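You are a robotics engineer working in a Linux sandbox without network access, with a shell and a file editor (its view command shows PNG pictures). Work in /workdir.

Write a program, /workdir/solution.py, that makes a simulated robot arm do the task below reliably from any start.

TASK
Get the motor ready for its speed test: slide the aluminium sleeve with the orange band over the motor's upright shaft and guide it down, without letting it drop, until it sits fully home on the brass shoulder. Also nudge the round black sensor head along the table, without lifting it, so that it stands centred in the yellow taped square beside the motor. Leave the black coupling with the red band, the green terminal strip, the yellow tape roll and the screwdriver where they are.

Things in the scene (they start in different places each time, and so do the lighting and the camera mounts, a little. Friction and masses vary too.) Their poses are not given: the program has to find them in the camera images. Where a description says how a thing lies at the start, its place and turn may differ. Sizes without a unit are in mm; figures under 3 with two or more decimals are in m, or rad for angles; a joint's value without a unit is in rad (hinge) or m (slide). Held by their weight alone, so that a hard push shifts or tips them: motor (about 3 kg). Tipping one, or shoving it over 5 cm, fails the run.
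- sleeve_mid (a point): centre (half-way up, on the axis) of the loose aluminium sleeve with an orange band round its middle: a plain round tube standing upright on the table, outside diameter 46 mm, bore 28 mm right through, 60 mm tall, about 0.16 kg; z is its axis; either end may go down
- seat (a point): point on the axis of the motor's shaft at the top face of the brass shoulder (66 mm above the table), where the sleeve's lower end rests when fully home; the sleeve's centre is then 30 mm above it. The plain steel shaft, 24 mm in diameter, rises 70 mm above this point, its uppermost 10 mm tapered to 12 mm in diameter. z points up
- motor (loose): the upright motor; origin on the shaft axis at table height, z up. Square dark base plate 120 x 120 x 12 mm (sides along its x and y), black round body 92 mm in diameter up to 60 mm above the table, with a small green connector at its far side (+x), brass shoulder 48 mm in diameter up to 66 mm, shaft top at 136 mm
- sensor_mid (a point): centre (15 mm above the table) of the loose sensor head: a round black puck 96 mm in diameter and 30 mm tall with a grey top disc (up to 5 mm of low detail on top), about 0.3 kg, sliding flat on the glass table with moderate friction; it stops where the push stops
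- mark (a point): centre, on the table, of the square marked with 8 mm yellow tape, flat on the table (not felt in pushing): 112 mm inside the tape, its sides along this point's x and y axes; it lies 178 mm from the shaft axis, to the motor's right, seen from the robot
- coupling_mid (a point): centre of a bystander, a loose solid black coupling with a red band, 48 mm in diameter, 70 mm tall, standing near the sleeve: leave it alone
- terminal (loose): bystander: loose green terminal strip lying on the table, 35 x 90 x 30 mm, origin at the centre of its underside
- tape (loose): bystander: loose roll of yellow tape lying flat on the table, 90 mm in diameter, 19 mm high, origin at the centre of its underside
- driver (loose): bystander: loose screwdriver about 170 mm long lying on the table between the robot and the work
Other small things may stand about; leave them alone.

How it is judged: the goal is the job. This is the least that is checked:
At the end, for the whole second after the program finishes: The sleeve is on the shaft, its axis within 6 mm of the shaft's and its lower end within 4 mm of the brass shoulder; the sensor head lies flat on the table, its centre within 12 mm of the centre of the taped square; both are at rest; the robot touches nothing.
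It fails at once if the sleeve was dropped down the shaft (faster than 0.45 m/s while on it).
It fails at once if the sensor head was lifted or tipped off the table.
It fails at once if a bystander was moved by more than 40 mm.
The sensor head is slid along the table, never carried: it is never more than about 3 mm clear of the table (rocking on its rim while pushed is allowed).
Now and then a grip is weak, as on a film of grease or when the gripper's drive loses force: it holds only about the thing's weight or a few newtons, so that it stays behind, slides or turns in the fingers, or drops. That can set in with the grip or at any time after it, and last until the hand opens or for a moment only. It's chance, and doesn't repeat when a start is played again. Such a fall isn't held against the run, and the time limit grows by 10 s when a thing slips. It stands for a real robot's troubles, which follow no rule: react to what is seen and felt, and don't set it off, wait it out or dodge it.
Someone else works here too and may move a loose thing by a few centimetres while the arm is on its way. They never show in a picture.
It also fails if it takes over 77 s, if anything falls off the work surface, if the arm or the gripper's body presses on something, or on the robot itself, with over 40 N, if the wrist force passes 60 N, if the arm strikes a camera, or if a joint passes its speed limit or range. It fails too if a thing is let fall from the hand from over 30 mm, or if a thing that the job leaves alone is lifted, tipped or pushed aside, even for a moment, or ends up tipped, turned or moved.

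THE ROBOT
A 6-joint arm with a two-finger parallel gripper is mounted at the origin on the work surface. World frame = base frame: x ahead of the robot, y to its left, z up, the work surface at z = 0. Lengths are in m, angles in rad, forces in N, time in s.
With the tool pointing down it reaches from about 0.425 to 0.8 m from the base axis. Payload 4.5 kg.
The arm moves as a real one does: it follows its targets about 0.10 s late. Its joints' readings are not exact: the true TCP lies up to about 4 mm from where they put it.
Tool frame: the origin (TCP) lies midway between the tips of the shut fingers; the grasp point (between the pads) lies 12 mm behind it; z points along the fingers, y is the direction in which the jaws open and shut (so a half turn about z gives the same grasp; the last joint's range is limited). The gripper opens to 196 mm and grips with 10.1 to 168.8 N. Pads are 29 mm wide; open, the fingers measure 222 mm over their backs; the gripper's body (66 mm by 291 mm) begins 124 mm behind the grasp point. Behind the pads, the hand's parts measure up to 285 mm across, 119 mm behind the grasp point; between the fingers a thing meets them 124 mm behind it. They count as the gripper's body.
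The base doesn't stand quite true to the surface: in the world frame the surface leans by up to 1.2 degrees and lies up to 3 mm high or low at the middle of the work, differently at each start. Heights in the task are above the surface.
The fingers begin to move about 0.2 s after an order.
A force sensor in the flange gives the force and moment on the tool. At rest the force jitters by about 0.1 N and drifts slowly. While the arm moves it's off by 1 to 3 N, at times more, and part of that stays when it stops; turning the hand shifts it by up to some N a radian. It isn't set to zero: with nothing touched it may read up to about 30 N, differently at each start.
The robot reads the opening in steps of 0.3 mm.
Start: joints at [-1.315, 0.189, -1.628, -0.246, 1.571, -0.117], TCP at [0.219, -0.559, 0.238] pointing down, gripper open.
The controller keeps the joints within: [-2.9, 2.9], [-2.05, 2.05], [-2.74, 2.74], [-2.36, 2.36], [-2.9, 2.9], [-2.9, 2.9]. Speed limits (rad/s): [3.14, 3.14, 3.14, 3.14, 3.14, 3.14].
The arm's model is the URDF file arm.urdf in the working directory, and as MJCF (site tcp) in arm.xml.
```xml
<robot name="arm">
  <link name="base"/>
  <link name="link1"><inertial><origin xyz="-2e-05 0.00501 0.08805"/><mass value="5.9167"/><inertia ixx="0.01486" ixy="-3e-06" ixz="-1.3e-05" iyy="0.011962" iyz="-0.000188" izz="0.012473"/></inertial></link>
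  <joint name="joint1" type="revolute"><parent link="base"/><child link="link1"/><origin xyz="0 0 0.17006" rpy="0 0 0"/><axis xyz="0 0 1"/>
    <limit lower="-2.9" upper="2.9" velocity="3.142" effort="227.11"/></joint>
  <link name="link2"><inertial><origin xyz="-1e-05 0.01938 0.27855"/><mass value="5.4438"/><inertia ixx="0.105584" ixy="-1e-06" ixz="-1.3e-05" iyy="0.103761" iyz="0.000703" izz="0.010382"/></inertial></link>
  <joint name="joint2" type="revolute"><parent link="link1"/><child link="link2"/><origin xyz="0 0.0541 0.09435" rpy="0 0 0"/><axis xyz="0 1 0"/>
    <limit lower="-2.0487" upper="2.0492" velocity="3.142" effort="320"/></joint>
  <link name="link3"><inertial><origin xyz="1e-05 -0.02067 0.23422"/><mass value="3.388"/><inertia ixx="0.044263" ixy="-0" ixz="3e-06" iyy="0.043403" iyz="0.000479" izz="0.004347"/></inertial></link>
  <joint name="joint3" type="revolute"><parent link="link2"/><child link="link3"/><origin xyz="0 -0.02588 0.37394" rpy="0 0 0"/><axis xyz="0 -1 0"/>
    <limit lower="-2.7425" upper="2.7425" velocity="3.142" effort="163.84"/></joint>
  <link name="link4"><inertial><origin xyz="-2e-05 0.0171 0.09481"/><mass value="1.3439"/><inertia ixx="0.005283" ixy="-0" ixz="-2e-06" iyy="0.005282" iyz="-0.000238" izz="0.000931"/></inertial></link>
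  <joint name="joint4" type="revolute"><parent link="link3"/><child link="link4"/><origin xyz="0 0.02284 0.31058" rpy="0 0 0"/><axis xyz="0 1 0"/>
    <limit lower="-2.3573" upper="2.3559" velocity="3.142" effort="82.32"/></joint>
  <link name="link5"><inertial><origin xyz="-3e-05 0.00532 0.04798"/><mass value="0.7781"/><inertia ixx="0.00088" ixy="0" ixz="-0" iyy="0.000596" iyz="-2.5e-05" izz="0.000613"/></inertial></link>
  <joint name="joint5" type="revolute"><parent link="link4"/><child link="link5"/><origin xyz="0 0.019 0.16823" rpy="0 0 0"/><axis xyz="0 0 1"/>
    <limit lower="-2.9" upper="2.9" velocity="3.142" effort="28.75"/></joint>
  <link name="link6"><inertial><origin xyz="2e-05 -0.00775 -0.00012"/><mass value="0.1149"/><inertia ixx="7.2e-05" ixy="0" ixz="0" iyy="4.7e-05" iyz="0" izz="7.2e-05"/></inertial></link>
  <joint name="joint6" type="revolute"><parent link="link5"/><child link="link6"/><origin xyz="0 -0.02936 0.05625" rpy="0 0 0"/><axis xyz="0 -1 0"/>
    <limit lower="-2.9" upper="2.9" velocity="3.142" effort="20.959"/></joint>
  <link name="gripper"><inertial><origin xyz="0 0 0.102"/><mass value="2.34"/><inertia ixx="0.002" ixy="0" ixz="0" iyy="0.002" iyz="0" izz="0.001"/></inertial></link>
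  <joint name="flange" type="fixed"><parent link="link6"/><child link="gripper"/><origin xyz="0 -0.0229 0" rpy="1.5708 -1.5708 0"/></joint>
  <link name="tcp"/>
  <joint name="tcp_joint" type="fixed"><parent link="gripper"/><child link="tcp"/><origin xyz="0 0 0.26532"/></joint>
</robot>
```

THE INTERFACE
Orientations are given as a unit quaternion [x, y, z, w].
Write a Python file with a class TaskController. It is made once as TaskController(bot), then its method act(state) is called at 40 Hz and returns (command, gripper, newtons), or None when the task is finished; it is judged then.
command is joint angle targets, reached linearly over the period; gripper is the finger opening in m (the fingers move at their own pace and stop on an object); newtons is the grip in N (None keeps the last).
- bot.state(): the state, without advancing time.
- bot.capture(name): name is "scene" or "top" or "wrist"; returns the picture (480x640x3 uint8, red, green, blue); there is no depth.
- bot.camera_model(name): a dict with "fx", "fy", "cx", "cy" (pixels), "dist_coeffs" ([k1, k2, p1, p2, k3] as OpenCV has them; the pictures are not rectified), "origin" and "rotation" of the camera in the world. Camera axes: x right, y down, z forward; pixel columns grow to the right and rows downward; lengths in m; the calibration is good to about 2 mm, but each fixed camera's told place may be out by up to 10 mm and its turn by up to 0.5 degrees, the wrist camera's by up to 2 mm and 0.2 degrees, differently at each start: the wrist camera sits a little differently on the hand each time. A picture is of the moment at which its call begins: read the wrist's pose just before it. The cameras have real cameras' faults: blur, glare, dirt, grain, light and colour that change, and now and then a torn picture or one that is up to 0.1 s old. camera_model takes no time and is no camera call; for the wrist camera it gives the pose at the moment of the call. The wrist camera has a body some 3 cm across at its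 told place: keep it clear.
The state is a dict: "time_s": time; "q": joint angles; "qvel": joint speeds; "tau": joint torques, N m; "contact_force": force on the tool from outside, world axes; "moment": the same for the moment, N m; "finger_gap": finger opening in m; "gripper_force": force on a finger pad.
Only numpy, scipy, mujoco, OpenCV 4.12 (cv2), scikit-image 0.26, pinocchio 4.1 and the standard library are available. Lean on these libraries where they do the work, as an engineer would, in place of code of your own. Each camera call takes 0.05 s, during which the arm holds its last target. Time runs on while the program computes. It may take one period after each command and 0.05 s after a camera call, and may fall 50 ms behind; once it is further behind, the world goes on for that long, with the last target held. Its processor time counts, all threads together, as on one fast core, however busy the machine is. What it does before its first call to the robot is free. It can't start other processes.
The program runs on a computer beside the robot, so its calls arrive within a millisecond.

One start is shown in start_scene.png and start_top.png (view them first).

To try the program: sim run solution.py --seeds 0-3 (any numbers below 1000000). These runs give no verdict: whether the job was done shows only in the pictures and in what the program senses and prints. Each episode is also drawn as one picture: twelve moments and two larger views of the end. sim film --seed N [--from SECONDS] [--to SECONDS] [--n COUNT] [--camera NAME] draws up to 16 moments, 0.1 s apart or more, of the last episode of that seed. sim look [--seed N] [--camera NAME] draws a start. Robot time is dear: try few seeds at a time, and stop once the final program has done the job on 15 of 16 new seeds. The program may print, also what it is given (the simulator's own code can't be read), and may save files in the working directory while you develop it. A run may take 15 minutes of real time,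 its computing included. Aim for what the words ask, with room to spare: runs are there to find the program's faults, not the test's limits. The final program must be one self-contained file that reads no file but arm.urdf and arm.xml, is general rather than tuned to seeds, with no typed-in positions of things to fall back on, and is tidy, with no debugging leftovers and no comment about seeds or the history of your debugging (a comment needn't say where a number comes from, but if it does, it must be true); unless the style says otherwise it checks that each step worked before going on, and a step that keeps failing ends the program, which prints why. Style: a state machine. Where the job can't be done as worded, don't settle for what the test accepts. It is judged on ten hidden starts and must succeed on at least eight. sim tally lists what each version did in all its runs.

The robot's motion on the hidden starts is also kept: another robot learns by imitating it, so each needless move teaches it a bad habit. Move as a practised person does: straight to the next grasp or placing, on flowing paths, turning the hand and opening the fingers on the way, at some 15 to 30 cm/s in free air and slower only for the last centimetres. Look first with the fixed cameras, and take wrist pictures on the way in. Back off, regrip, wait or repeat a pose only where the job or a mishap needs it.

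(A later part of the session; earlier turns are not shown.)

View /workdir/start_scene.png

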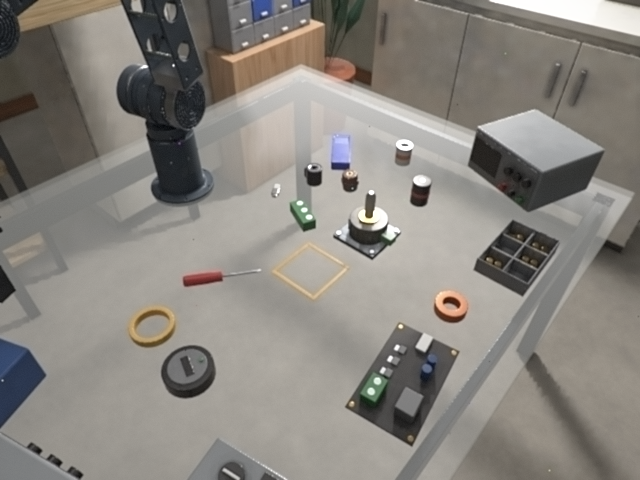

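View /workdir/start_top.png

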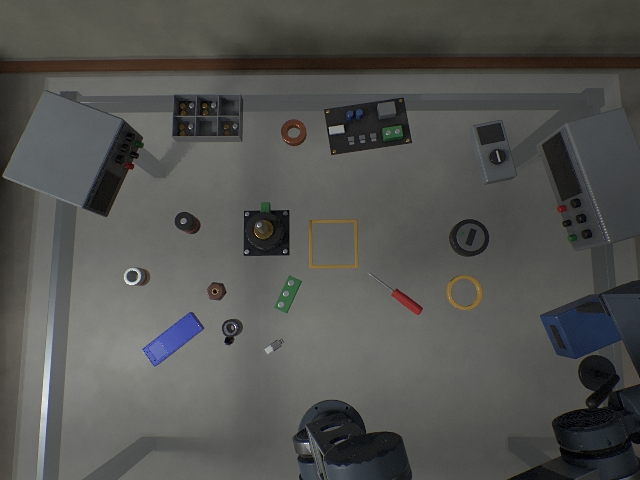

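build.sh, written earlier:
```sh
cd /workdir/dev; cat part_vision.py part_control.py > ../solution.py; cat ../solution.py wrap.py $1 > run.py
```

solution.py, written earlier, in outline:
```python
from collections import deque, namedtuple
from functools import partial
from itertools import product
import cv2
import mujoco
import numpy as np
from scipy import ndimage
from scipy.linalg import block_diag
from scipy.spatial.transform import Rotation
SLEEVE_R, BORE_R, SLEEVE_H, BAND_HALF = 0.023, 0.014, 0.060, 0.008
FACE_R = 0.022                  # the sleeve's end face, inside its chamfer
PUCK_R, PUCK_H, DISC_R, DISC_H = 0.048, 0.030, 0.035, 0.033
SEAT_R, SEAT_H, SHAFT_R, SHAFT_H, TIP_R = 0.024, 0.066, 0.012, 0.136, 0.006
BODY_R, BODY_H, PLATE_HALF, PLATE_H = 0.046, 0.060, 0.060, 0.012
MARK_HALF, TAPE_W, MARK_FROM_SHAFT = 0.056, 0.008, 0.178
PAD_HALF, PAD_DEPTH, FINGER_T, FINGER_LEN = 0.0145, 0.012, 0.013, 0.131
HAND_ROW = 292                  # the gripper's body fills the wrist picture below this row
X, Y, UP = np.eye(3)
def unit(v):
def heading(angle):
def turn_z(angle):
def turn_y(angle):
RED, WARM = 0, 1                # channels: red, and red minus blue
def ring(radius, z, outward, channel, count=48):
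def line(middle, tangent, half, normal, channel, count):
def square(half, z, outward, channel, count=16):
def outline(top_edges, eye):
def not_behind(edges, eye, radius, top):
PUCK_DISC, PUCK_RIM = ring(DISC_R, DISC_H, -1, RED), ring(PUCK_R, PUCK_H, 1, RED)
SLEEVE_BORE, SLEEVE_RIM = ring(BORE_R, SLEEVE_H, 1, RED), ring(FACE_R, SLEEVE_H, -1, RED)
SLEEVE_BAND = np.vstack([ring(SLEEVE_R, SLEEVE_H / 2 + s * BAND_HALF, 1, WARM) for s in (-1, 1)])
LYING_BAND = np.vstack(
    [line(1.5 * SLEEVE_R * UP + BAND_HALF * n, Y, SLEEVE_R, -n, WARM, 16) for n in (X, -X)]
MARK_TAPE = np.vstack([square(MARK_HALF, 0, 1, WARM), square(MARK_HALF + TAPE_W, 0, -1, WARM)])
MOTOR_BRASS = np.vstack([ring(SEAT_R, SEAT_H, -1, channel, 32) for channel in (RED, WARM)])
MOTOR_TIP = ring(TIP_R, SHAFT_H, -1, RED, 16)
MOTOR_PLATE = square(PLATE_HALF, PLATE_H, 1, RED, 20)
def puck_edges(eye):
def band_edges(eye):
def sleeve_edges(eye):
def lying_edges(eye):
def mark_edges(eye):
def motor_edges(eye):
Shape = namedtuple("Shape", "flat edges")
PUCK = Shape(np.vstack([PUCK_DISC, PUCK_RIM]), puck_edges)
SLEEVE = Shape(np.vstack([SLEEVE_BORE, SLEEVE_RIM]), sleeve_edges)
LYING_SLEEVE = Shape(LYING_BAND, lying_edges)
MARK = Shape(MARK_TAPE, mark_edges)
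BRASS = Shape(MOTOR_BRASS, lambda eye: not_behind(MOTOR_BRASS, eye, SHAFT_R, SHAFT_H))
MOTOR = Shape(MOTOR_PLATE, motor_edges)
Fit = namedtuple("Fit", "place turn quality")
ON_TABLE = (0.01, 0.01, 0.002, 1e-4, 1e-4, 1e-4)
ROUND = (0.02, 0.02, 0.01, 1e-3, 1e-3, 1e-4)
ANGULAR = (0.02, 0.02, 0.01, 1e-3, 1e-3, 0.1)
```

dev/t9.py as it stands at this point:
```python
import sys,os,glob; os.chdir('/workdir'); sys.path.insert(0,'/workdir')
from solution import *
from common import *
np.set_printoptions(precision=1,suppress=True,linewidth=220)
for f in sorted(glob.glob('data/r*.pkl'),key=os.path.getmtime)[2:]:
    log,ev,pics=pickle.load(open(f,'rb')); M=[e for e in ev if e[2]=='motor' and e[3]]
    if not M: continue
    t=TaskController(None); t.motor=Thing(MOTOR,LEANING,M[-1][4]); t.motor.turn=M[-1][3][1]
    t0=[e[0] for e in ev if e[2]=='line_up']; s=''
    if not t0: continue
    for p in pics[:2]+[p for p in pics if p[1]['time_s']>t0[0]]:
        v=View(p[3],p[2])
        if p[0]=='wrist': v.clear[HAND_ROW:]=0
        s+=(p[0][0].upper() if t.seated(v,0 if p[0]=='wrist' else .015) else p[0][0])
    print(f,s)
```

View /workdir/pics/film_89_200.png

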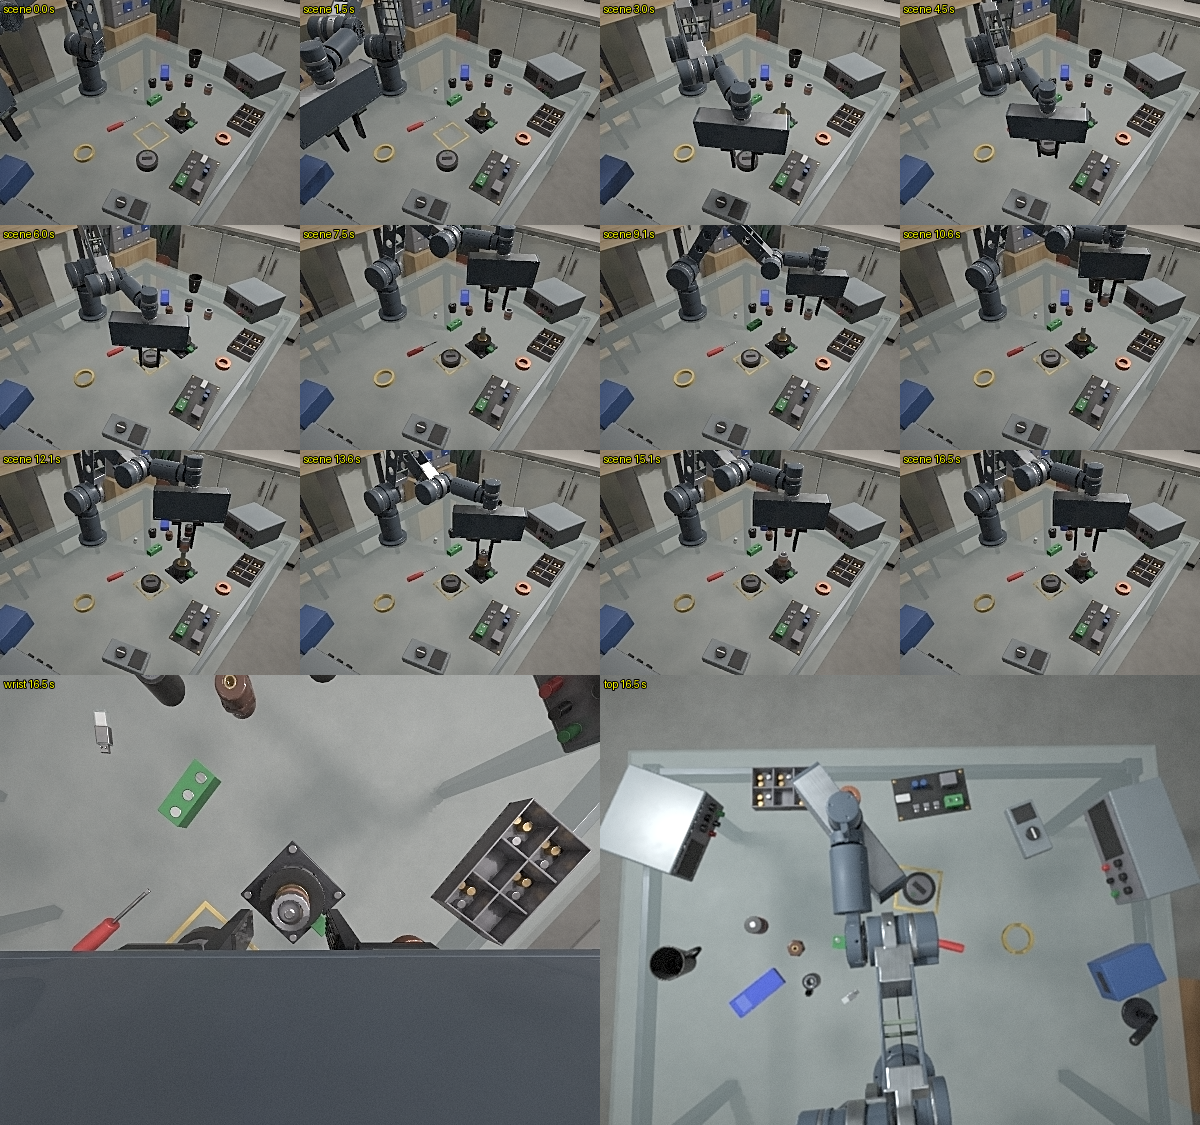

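```bash
cd /workdir && python -c "
import cv2,numpy as np
for n,(f,r) in enumerate([(89,range(200,208)),(97,range(208,216))]):
    ims=[]
    for s in r:
        im=cv2.imread(f'pics/film_{f}_{s}.png')
        a=cv2.resize(im[0:225,0:300][40:200,60:260],(375,300),interpolation=cv2.INTER_CUBIC)
        b=cv2.resize(im[450:675,900:1200][40:200,60:260],(375,300),interpolation=cv2.INTER_CUBIC)
        w=cv2.resize(im[775:975,200:400],(200,300*2//3)); w=np.vstack([w,np.zeros((100,200,3),np.uint8)])
        t=np.hstack([a,b,w]); cv2.putText(t,str(s),(760,260),0,1,(0,255,255),2); ims.append(t)
    cv2.imwrite(f'pics/m{n}.png',np.vstack([np.hstack(ims[i:i+2]) for i in range(0,8,2)]))
"; sim look --seed 214 --camera top
```

View /workdir/pics/film_97_214.png

View /workdir/pics/m0.png

View /workdir/pics/m1.png

```text
picture: /workdir/pics/look_24.png
```

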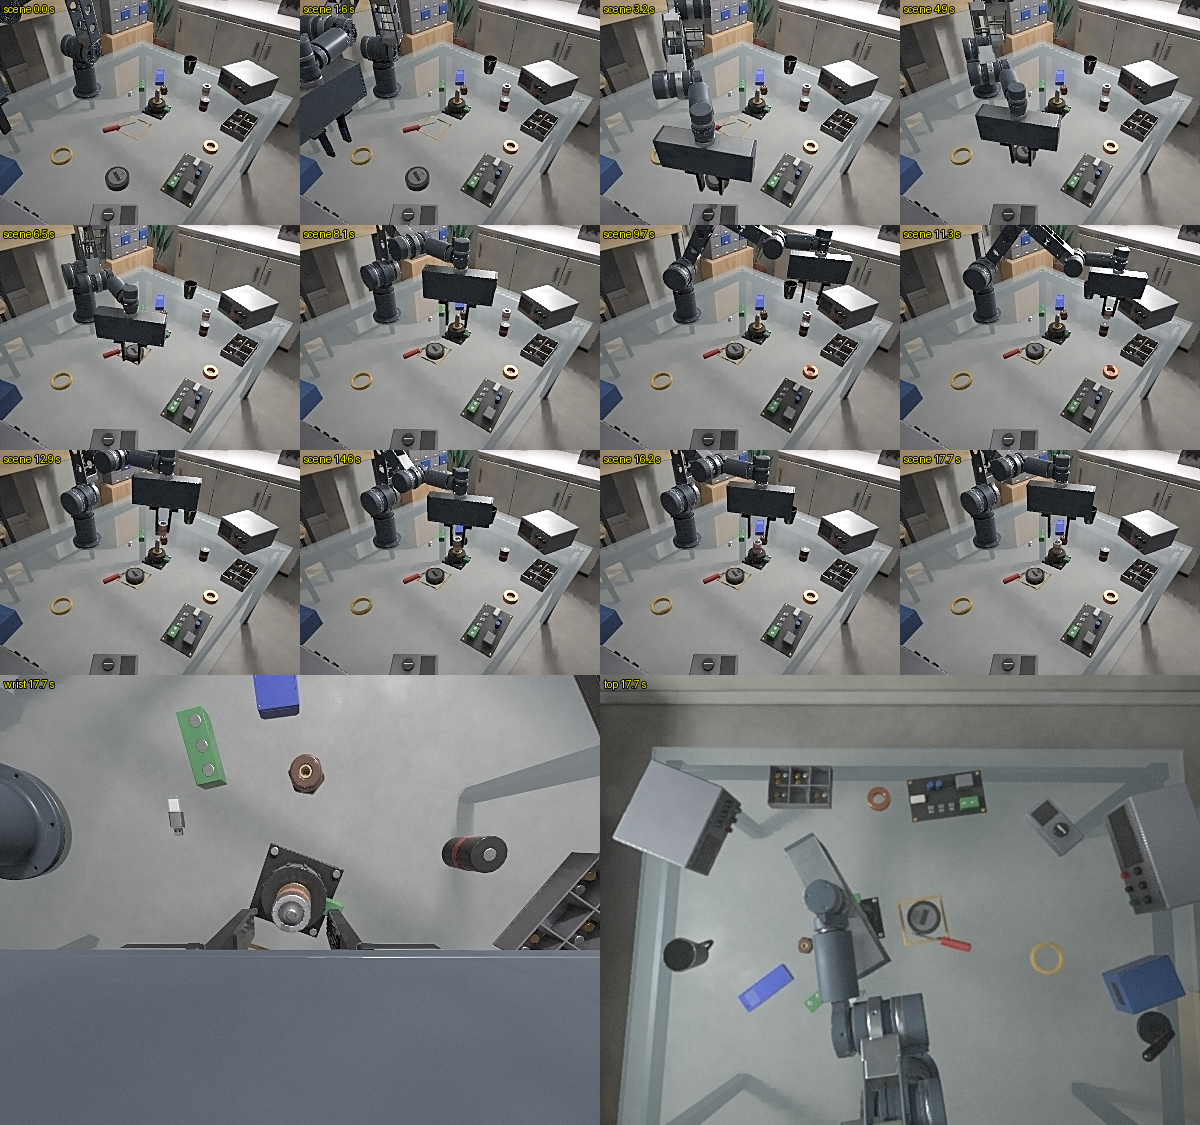

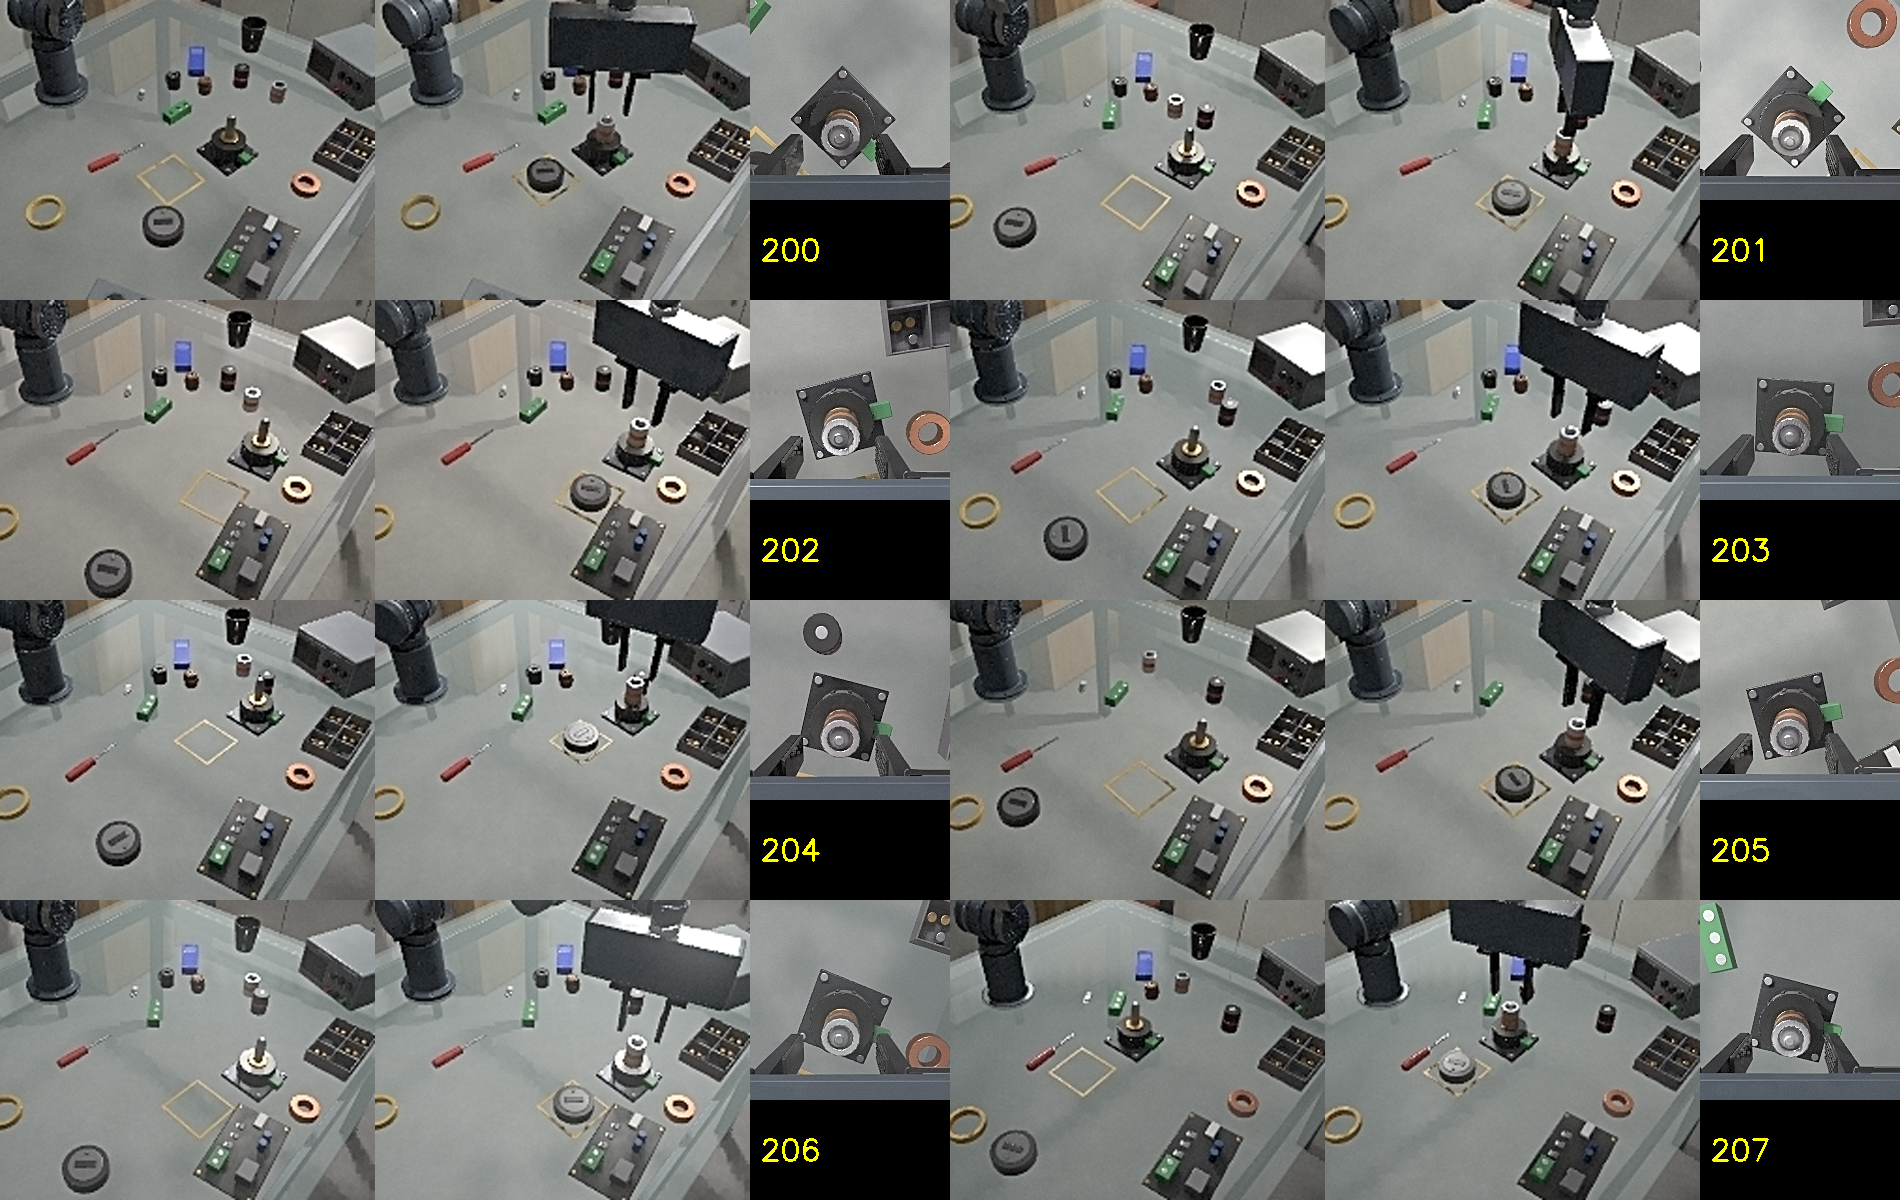

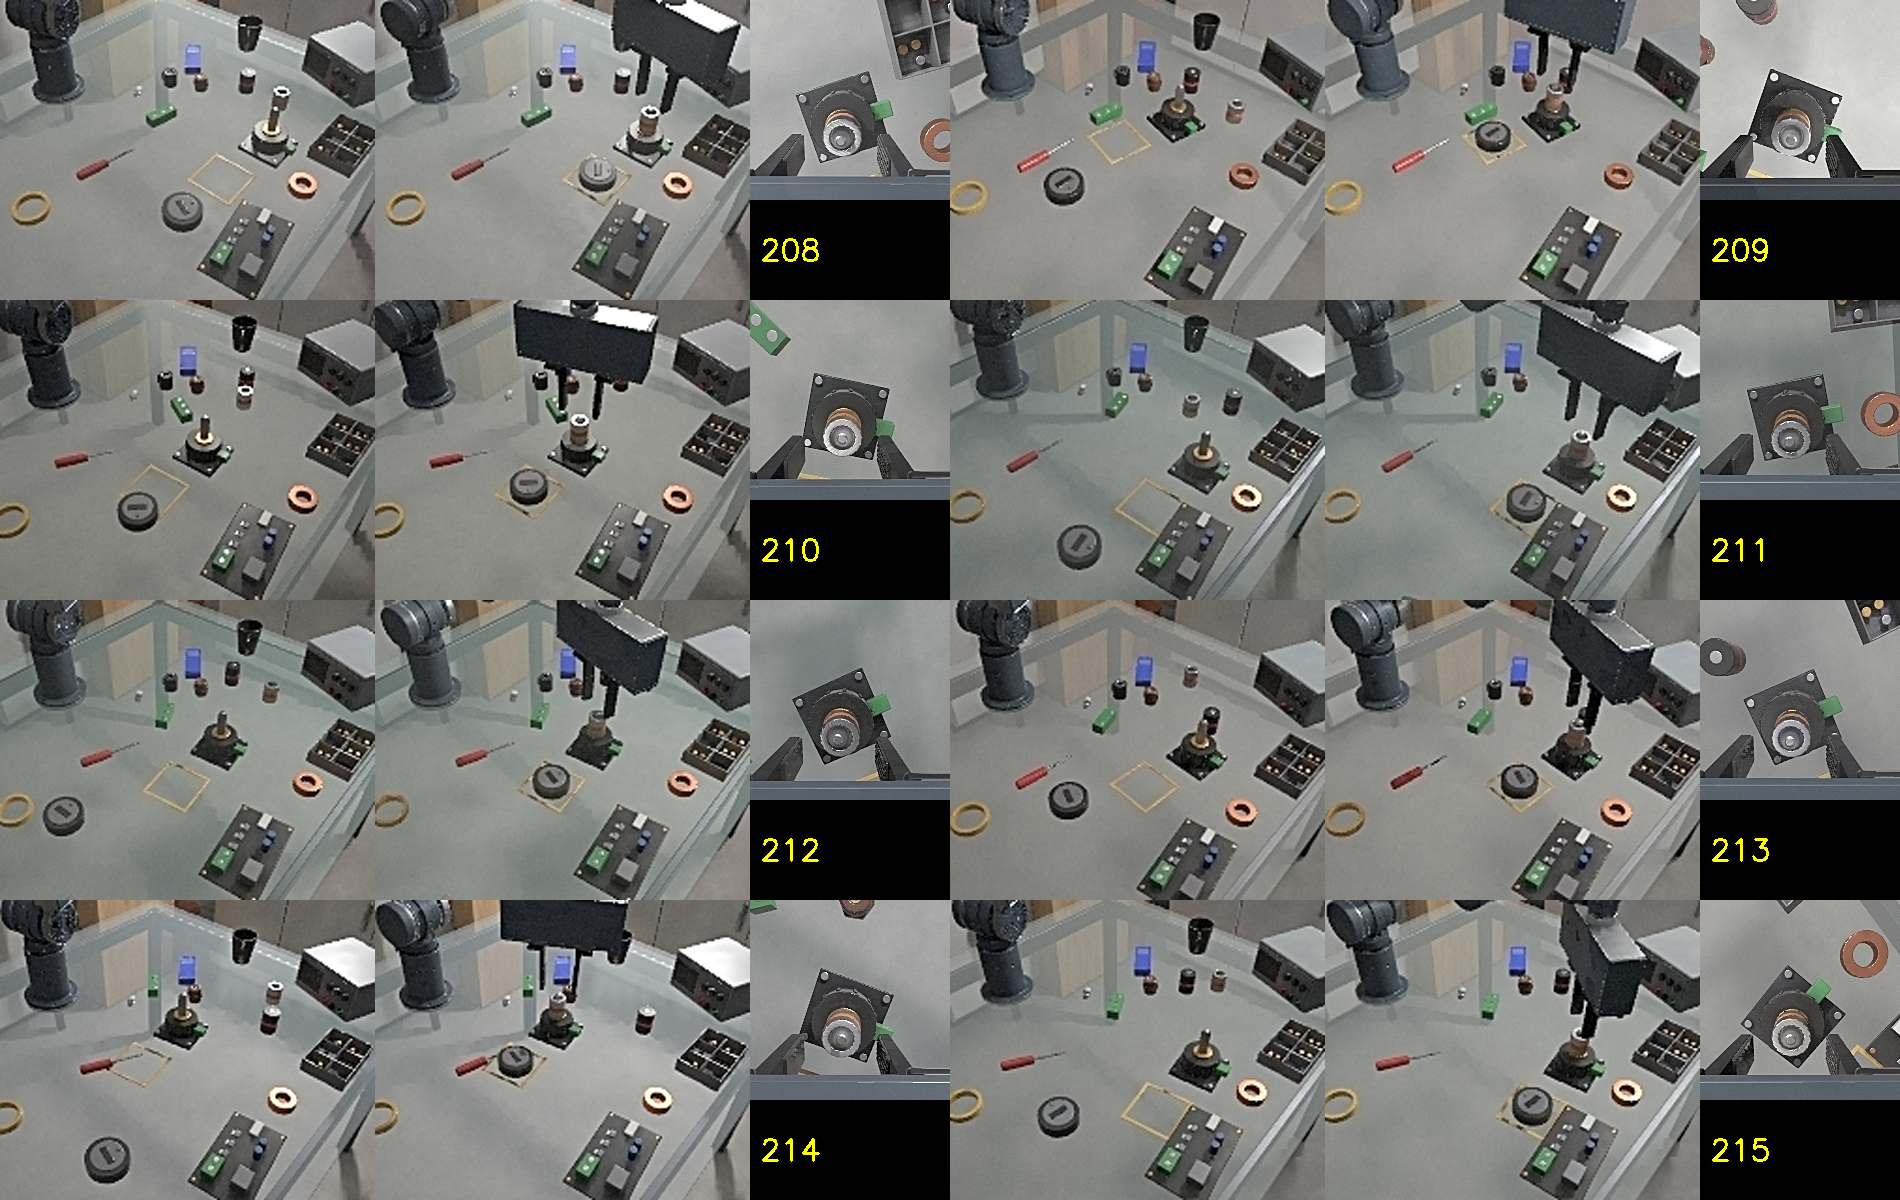

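```bash
cd /workdir && sim film --seed 214 --from 0 --to 17.7 --n 2 --camera top; sim film --seed 214 --from 5.6 --to 8.6 --n 6 --camera wrist; ls -t pics | head -3
```

```text
picture: /workdir/pics/part_1_214.png
picture: /workdir/pics/part_2_214.png
part_2_214.png
part_1_214.png
look_24.png
```

View /workdir/pics/part_1_214.png

View /workdir/pics/part_2_214.png

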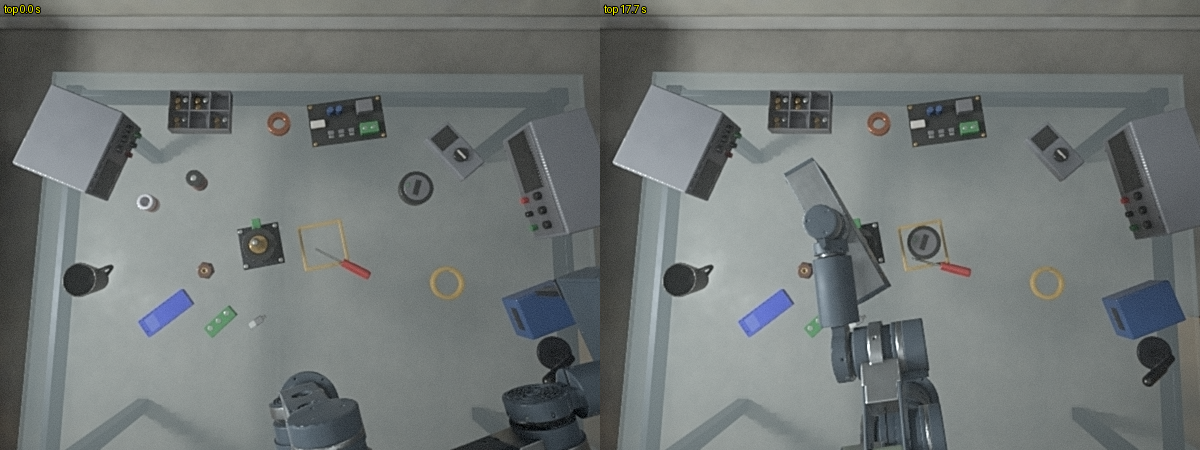

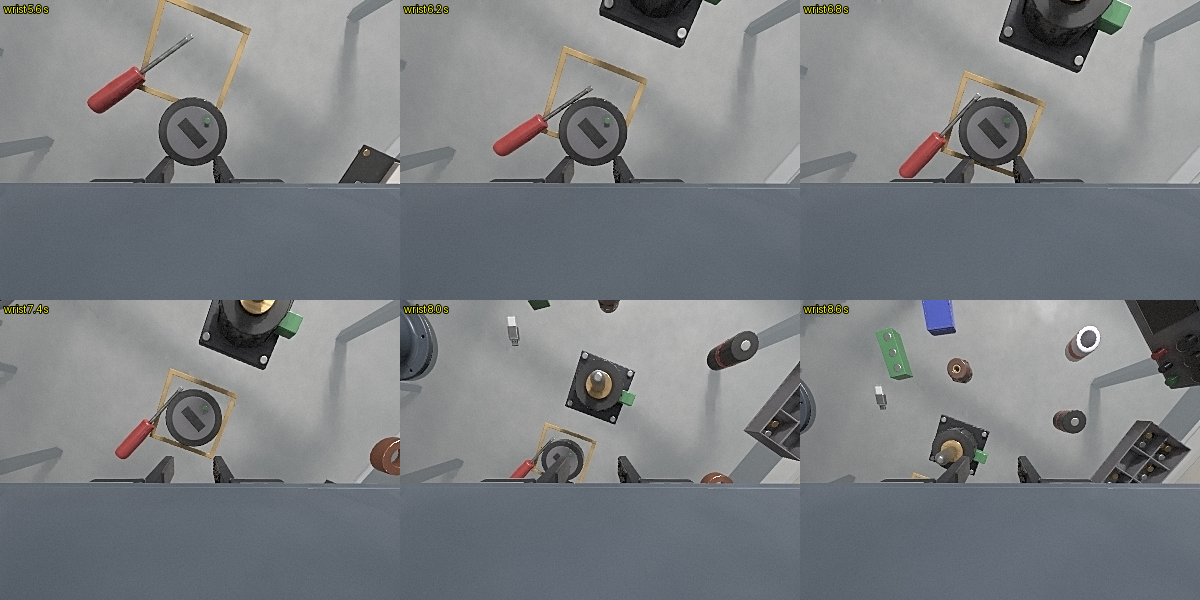

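```bash
cd /workdir && ls dev data | head -120; cat dev/run.py | tail -60; cat dev/ed.py dev/build.sh
```

```text
data:
ex1.pkl
p0_1127.pkl
p10_4468.pkl
p11_4506.pkl
p12_4503.pkl
p13_4509.pkl
p14_5749.pkl
p15_5859.pkl
p16_12721.pkl
p17_12719.pkl
p18_12718.pkl
p19_12723.pkl
p1_1128.pkl
p20_13997.pkl
p21_13994.pkl
p22_14000.pkl
p23_13991.pkl
p24_15317.pkl
p25_15320.pkl
p26_15323.pkl
p27_15326.pkl
p28_16656.pkl
p29_16653.pkl
p2_1843.pkl
p30_16650.pkl
p31_16659.pkl
p32_17930.pkl
p33_17933.pkl
p34_17927.pkl
p35_17936.pkl
p36_19249.pkl
p37_19252.pkl
p38_19257.pkl
p39_19255.pkl
p3_1848.pkl
p4_1845.pkl
p5_1846.pkl
p6_3114.pkl
p7_3170.pkl
p8_3173.pkl
p9_3176.pkl
r298017.pkl
r310814.pkl
r312447.pkl
r316665.pkl
r317046.pkl
r317132.pkl
r320571.pkl
r320815.pkl
r322288.pkl
r324124.pkl
r325899.pkl
r325986.pkl
r327132.pkl
r327314.pkl
r329095.pkl
r329767.pkl
r331733.pkl
r333457.pkl
r333726.pkl
r333729.pkl
r334911.pkl
r336379.pkl
r337332.pkl
r340708.pkl
r344978.pkl
r345936.pkl
r352483.pkl
r355935.pkl
r357656.pkl
r364116.pkl
r368289.pkl
r368959.pkl
r369450.pkl

dev:
build.sh
common.py
diff.py
ed.py
ex1.py
i.py
inj.py
k.py
looks.txt
part_control.py
part_vision.py
plot.py
probe.py
run.py
show.py
t1.py
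t10.py
t2.py
t3.py
t4.py
t5.py
t6.py
t7.py
t8.py
t9.py
v0.py
wrap.py
        spots = [radius * heading(bearing) + self.sleeve.place[2] * UP
                 for radius in np.arange(0.48, 0.72, 0.03) for bearing in np.arange(-0.8, 0.9, 0.06)]
        for spot in sorted(spots, key=lambda spot: np.linalg.norm(spot - self.sleeve.place)):
            if self.clutter.room(spot) > 0.075 and np.linalg.norm(spot - self.puck.place) > PUCK_R + 0.075:
                for turn in np.radians([0, 30, -30, 60, -60, 90]):
                    if self.arm.can_face(spot, yaw + turn) and self.plan_leaning_grasp(spot, self.sleeve.yaw + turn):
                        return (hand_pose(self.sleeve.place + 0.016 * UP, yaw),
                                hand_pose(spot + 0.016 * UP, yaw + turn), width, self.sleeve.yaw + turn)
        raise GiveUp("there is no open place to lay the fallen sleeve")

    def move_fallen_sleeve(self):
        """Take the lying sleeve with the fingers straight down and lay it where the hand can lean."""
        pick, lay, width, lying_yaw = self.plan_move()
        lift = hand_pose(0.155 * UP, 0)
        lost = lambda: abs(self.state["finger_gap"] - width) > 0.004
        self.gap = width + 0.018
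        yield from self.move(pick + lift, within=0.008)
        if not (yield from self.lower_gently(pick)):
            return self.retry("the hand bumped on the way to the fallen sleeve", self.find_sleeve)
        self.gap = SHUT_GAP
        yield from self.wait(0.7, self.firm)
        moved = yield from self.move(pick + lift, FAST, 0.03, 0.1, stop=lost)
        moved = moved and (yield from self.move(lay + lift, FAST, 0.02, stop=lost))
        if not moved:
            return self.retry("the sleeve slipped out", self.find_sleeve)
        yield from self.lower_gently(lay - hand_pose(0.008 * UP, 0), bump=5.0)
        yield from self.open_fingers(width)
        self.sleeve = Thing(LYING_SLEEVE, ROLLED, lay[:3] - 0.016 * UP, lying_yaw)
        return self.reach_fallen_sleeve


import os, pickle, time as _t
_Base = TaskController
class _Bot:
    def __init__(s, b): s.b=b; s.pics=[]
    def state(s): return s.b.state()
    def camera_model(s,n): return s.b.camera_model(n)
    def capture(s,n):
        st=s.b.state(); m=s.b.camera_model(n); im=s.b.capture(n); s.pics.append((n,st,m,im)); return im
class TaskController(_Base):
    def __init__(s, bot):
        super().__init__(_Bot(bot)); s.log=[]; s.ev=[]; s.name=''
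        np.set_printoptions(precision=1,suppress=True,linewidth=200)
    def sight(s,thing,view,*a):
        f=super().sight(thing,view,*a); n=[k for k in('puck','mark','motor','sleeve') if getattr(s,k) is thing]
        s.ev.append((s.time,len(s.bot.pics)-1,n[0] if n else '?',f and tuple(f),thing.place.copy(),s.velocity.copy())); return f
    def see_held_sleeve(s,view):
        r=super().see_held_sleeve(view); s.ev.append((s.time,len(s.bot.pics)-1,'held',(s.hold.foot,s.hold.turn,1),s.hold.foot,s.velocity.copy())); return r
    def act(s,st):
        try: r=super().act(st)
        except Exception:
            import traceback; print(traceback.format_exc()); r=None
        g=s.machine.gi_yieldfrom; n=g.gi_code.co_name if g else 'end'
        if n!=s.name: s.name=n; s.ev.append((st['time_s'],-1,n,None,None,None))
        s.log.append((st,s.pose.copy(),n))
        if r is None:
            key='%d'%(abs(s.bot.pics[0][2]['origin'][0])*1e6)
            print('key',key,' '.join('%s@%.1f'%(e[2],e[0]) for e in s.ev if e[1]<0))
            pickle.dump((s.log,s.ev,s.bot.pics),open('/workdir/data/r%s.pkl'%key,'wb'))
        return r
class F:
    def __init__(s,n): s.n=n; s.s=open(n).read()
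    def rep(s,a,b):
        assert s.s.count(a)==1,(s.s.count(a),a); s.s=s.s.replace(a,b)
    def between(s,a,b,new):
        i=s.s.index(a); j=s.s.index(b,i) if b else len(s.s); s.s=s.s[:i]+new+s.s[j:]
    def save(s): open(s.n,'w').write(s.s)
cd /workdir/dev; cat part_vision.py part_control.py > ../solution.py; cat ../solution.py wrap.py $1 > run.py
```

```bash
cd /workdir && cat dev/probe.py dev/common.py; cat dev/t10.py | head -40; cat dev/diff.py
```

```text
import numpy as np, pickle, time, os, glob
class TaskController:
    def __init__(s,bot):
        s.bot=bot
    def act(s,st):
        b=s.bot; d={'st':st}
        for n in ['top','scene','wrist']:
            d[n]=(b.camera_model(n),[b.capture(n) for _ in range(2)])
        k=len(glob.glob('/workdir/data/p*.pkl'))
        pickle.dump(d,open('/workdir/data/p%d_%d.pkl'%(k,os.getpid()),'wb'))
        return None
import pickle,glob,re,numpy as np,cv2
def load():
    fs=sorted(glob.glob('/workdir/data/p*.pkl'),key=lambda f:int(re.findall(r'_(\d+)',f)[0]))
    return [pickle.load(open(f,'rb')) for f in fs]
def save(n,im): cv2.imwrite('/workdir/pics/'+n+'.png',im[...,::-1] if im.ndim==3 else im)
def grid(ims,c):
    ims=list(ims)
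    while len(ims)%c: ims.append(np.zeros_like(ims[0]))
    return np.vstack([np.hstack(ims[i:i+c]) for i in range(0,len(ims),c)])
import sys,os,glob,time; os.chdir('/workdir'); sys.path.insert(0,'/workdir')
import solution as S
from solution import *
from common import *
np.set_printoptions(precision=3,suppress=True,linewidth=220)
D=load()[16:]
for f in ('340708','333457','317132'):
    log,ev,pics=pickle.load(open('data/r%s.pkl'%f,'rb')); D.append({'st':pics[0][1],'top':(pics[0][2],[pics[0][3]]),'scene':(pics[1][2],[pics[1][3]])})
class B:
    def __init__(s,d): s.d=d
    def camera_model(s,n): return s.d[n][0]
    def capture(s,n): return s.d[n][1][0]
    def state(s): return s.d['st']
out=[]
for i,d in enumerate(D):
    t=TaskController(B(d)); t.act(d['st'])
    V=[t.fixed_view('top'),t.fixed_view('scene')]; L=locate(V,SLEEVE,lambda x:np.linalg.norm(x-t.motor.place)>.083)
    sec=max([a for a,b in L if np.linalg.norm(b-L[0][1])>.03],default=0)
    t0=time.time(); p=t.plan_push(); t0=time.time()-t0; w=t.mark.place-t.puck.place; t.pose[3]=p.yaws[-1]; y=t.plan_grasp(); P=p; p=namedtuple('p','yaw bow')(P.yaws[0],P.yaws[-1]-P.yaws[0])
    land=t.puck.place-(PUCK_AHEAD+STAND_OFF)*heading(p.yaw); A=land+finger_corners(PUSH_GAP)@turn_z(p.yaw).T; G=t.sleeve.place+finger_corners(OPEN_GAP)@turn_z(y).T
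    print(i,'motor %.2f slv %.2f/%.2f'%(locate_motor(V)[0],L[0][0],sec),'aside',P.aside[:2]*1e3,'lane %.3f end %.3f'%(t.clutter.room(P.lane)-PUCK_R,t.clutter.room(t.mark.place)-PUCK_R),'yaw %.2f skew %.2f bow %.2f r %.3f room %.3f | turn %.2f room %.3f r %.2f  %.3fs'%(p.yaw,(p.yaw-np.arctan2(w[1],w[0])+np.pi)%(2*np.pi)-np.pi,p.bow,np.hypot(*land[:2]),t.clutter.room(A),y-p.yaw,t.clutter.room(G),np.hypot(*t.sleeve.place[:2]),t0))
    im=d['top'][1][0].copy()
    for q in V[0].project(np.vstack([A+.02*UP,G+.04*UP,P.lane,ring(PUCK_R,0,1,0)[:,:3]+P.lane[-1],t.mark.place])): cv2.circle(im,tuple(q.round().astype(int)),0,(255,0,255),-1)
    if i in (3,9,11,13,15,24,25,26,4): out.append(cv2.resize(im[120:340,260:540],None,fx=2.3,fy=2.3,interpolation=cv2.INTER_CUBIC))
save('a',grid(out,3))
import sys,os; os.chdir('/workdir'); sys.path.insert(0,'/workdir')
from solution import *
from common import *
np.set_printoptions(precision=1,suppress=True,linewidth=220)
o=[]; arm=Arm()
for k in sys.argv[1:]:
    log,ev,pics=pickle.load(open('data/r%s.pkl'%k,'rb'))
    T=[p[3].astype(np.float32).mean(2) for p in pics if p[0]=='top']; a,b=[t/cv2.medianBlur(t.astype(np.uint8),91)*120 for t in (T[0],T[-1])]
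    o.append(cv2.putText(np.dstack([b,a,a]).clip(0,255).astype(np.uint8)[80:370,70:550].copy(),k,(5,280),0,.5,(255,255,0)))
    name=lambda t:[e[2] for e in ev if e[1]<0 and e[0]<=t][-1]
    A=[]
    for e in ev:
        if e[2]=='puck' and e[3] and name(e[0])=='push_puck':
            pl,R=arm.tool(pics[e[1]][1]['q']); A.append((turn_z(np.arctan2(R[1,0],R[0,0])).T@(e[3][0]-pl)*1e3).round().astype(int).tolist())
    P,M=[[e for e in ev if e[2]==n and e[3]][-1] for n in ('puck','mark')]
    print(k,'puck-mark',(P[3][0]-M[3][0])*1e3,'unseen',{n:sum(1 for e in ev if e[2]==n and not e[3]) for n in ('puck','motor','sleeve')},A[1:6])
save('a',grid(o,3 if len(o)<10 else 4))
```

```bash
cd /workdir && sim run dev/probe.py --seeds 214 | head -3; cat > dev/t11.py <<'E'
import sys,os,glob,time; os.chdir('/workdir'); sys.path.insert(0,'/workdir')
from solution import *
from common import *
D=load()
for f in sorted(glob.glob('data/r*.pkl')):
    log,ev,pics=pickle.load(open(f,'rb')); D.append({'st':pics[0][1],'top':(pics[0][2],[pics[0][3]]),'scene':(pics[1][2],[pics[1][3]])})
seen=set(); U=[]
for d in D:
    k=round(d['top'][0]['origin'][0],6)
    if k not in seen: seen.add(k); U.append(d)
pickle.dump([{k:d[k] for k in('st','top','scene')} for d in U],open('data/uniq.pkl','wb'))
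class B:
    def __init__(s,d): s.d=d
    def camera_model(s,n): return s.d[n][0]
    def capture(s,n): return s.d[n][1][0]
    def state(s): return s.d['st']
out=[]
for i,d in enumerate(U):
    t=TaskController(B(d)); t.act(d['st']); row=[]
    for n in('top','scene'):
        v=t.fixed_view(n); m=Thing(MARK,ON_TABLE,t.mark.place,t.mark.yaw).measure(v,0.025)
        pl=m.place if m else t.mark.place
        row.append((v.plan(v.rgb,pl[:2]-.075,(100,100),.0015,.003)*130).clip(0,255).astype(np.uint8))
        if not m: print(i,n,'no mark')
    out.append(cv2.putText(np.hstack(row),'%d %.0f'%(i,1e3*(t.clutter.room(t.mark.place)-PUCK_R)),(0,12),0,.45,(255,0,255)))
save('a',grid(out,8)); print(len(U))
E
python dev/t11.py
```

View /workdir/pics/a.png

```text
seed 214: ran (1.6 s)
  peaks (forces smoothed over 0.04 s; joint_speed as a share of its limit): {'wrist_N': 0.05, 'joint_speed': 0.0}
1 run
0 scene no mark
1 scene no mark
2 scene no mark
3 scene no mark
5 scene no mark
6 scene no mark
7 scene no mark
8 scene no mark
9 scene no mark
10 scene no mark
11 scene no mark
12 scene no mark
13 scene no mark
14 scene no mark
15 scene no mark
16 scene no mark
17 scene no mark
18 scene no mark
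19 scene no mark
20 scene no mark
21 scene no mark
23 scene no mark
24 scene no mark
25 scene no mark
26 scene no mark
27 scene no mark
28 scene no mark
29 scene no mark
30 scene no mark
31 scene no mark
32 scene no mark
33 scene no mark
34 scene no mark
35 scene no mark
37 scene no mark
38 scene no mark
39 scene no mark
40 scene no mark
41 scene no mark
42 scene no mark
43 scene no mark
44 scene no mark
46 scene no mark
47 scene no mark
48 scene no mark
49 scene no mark
50 scene no mark
51 scene no mark
52 scene no mark
53 scene no mark
54
```

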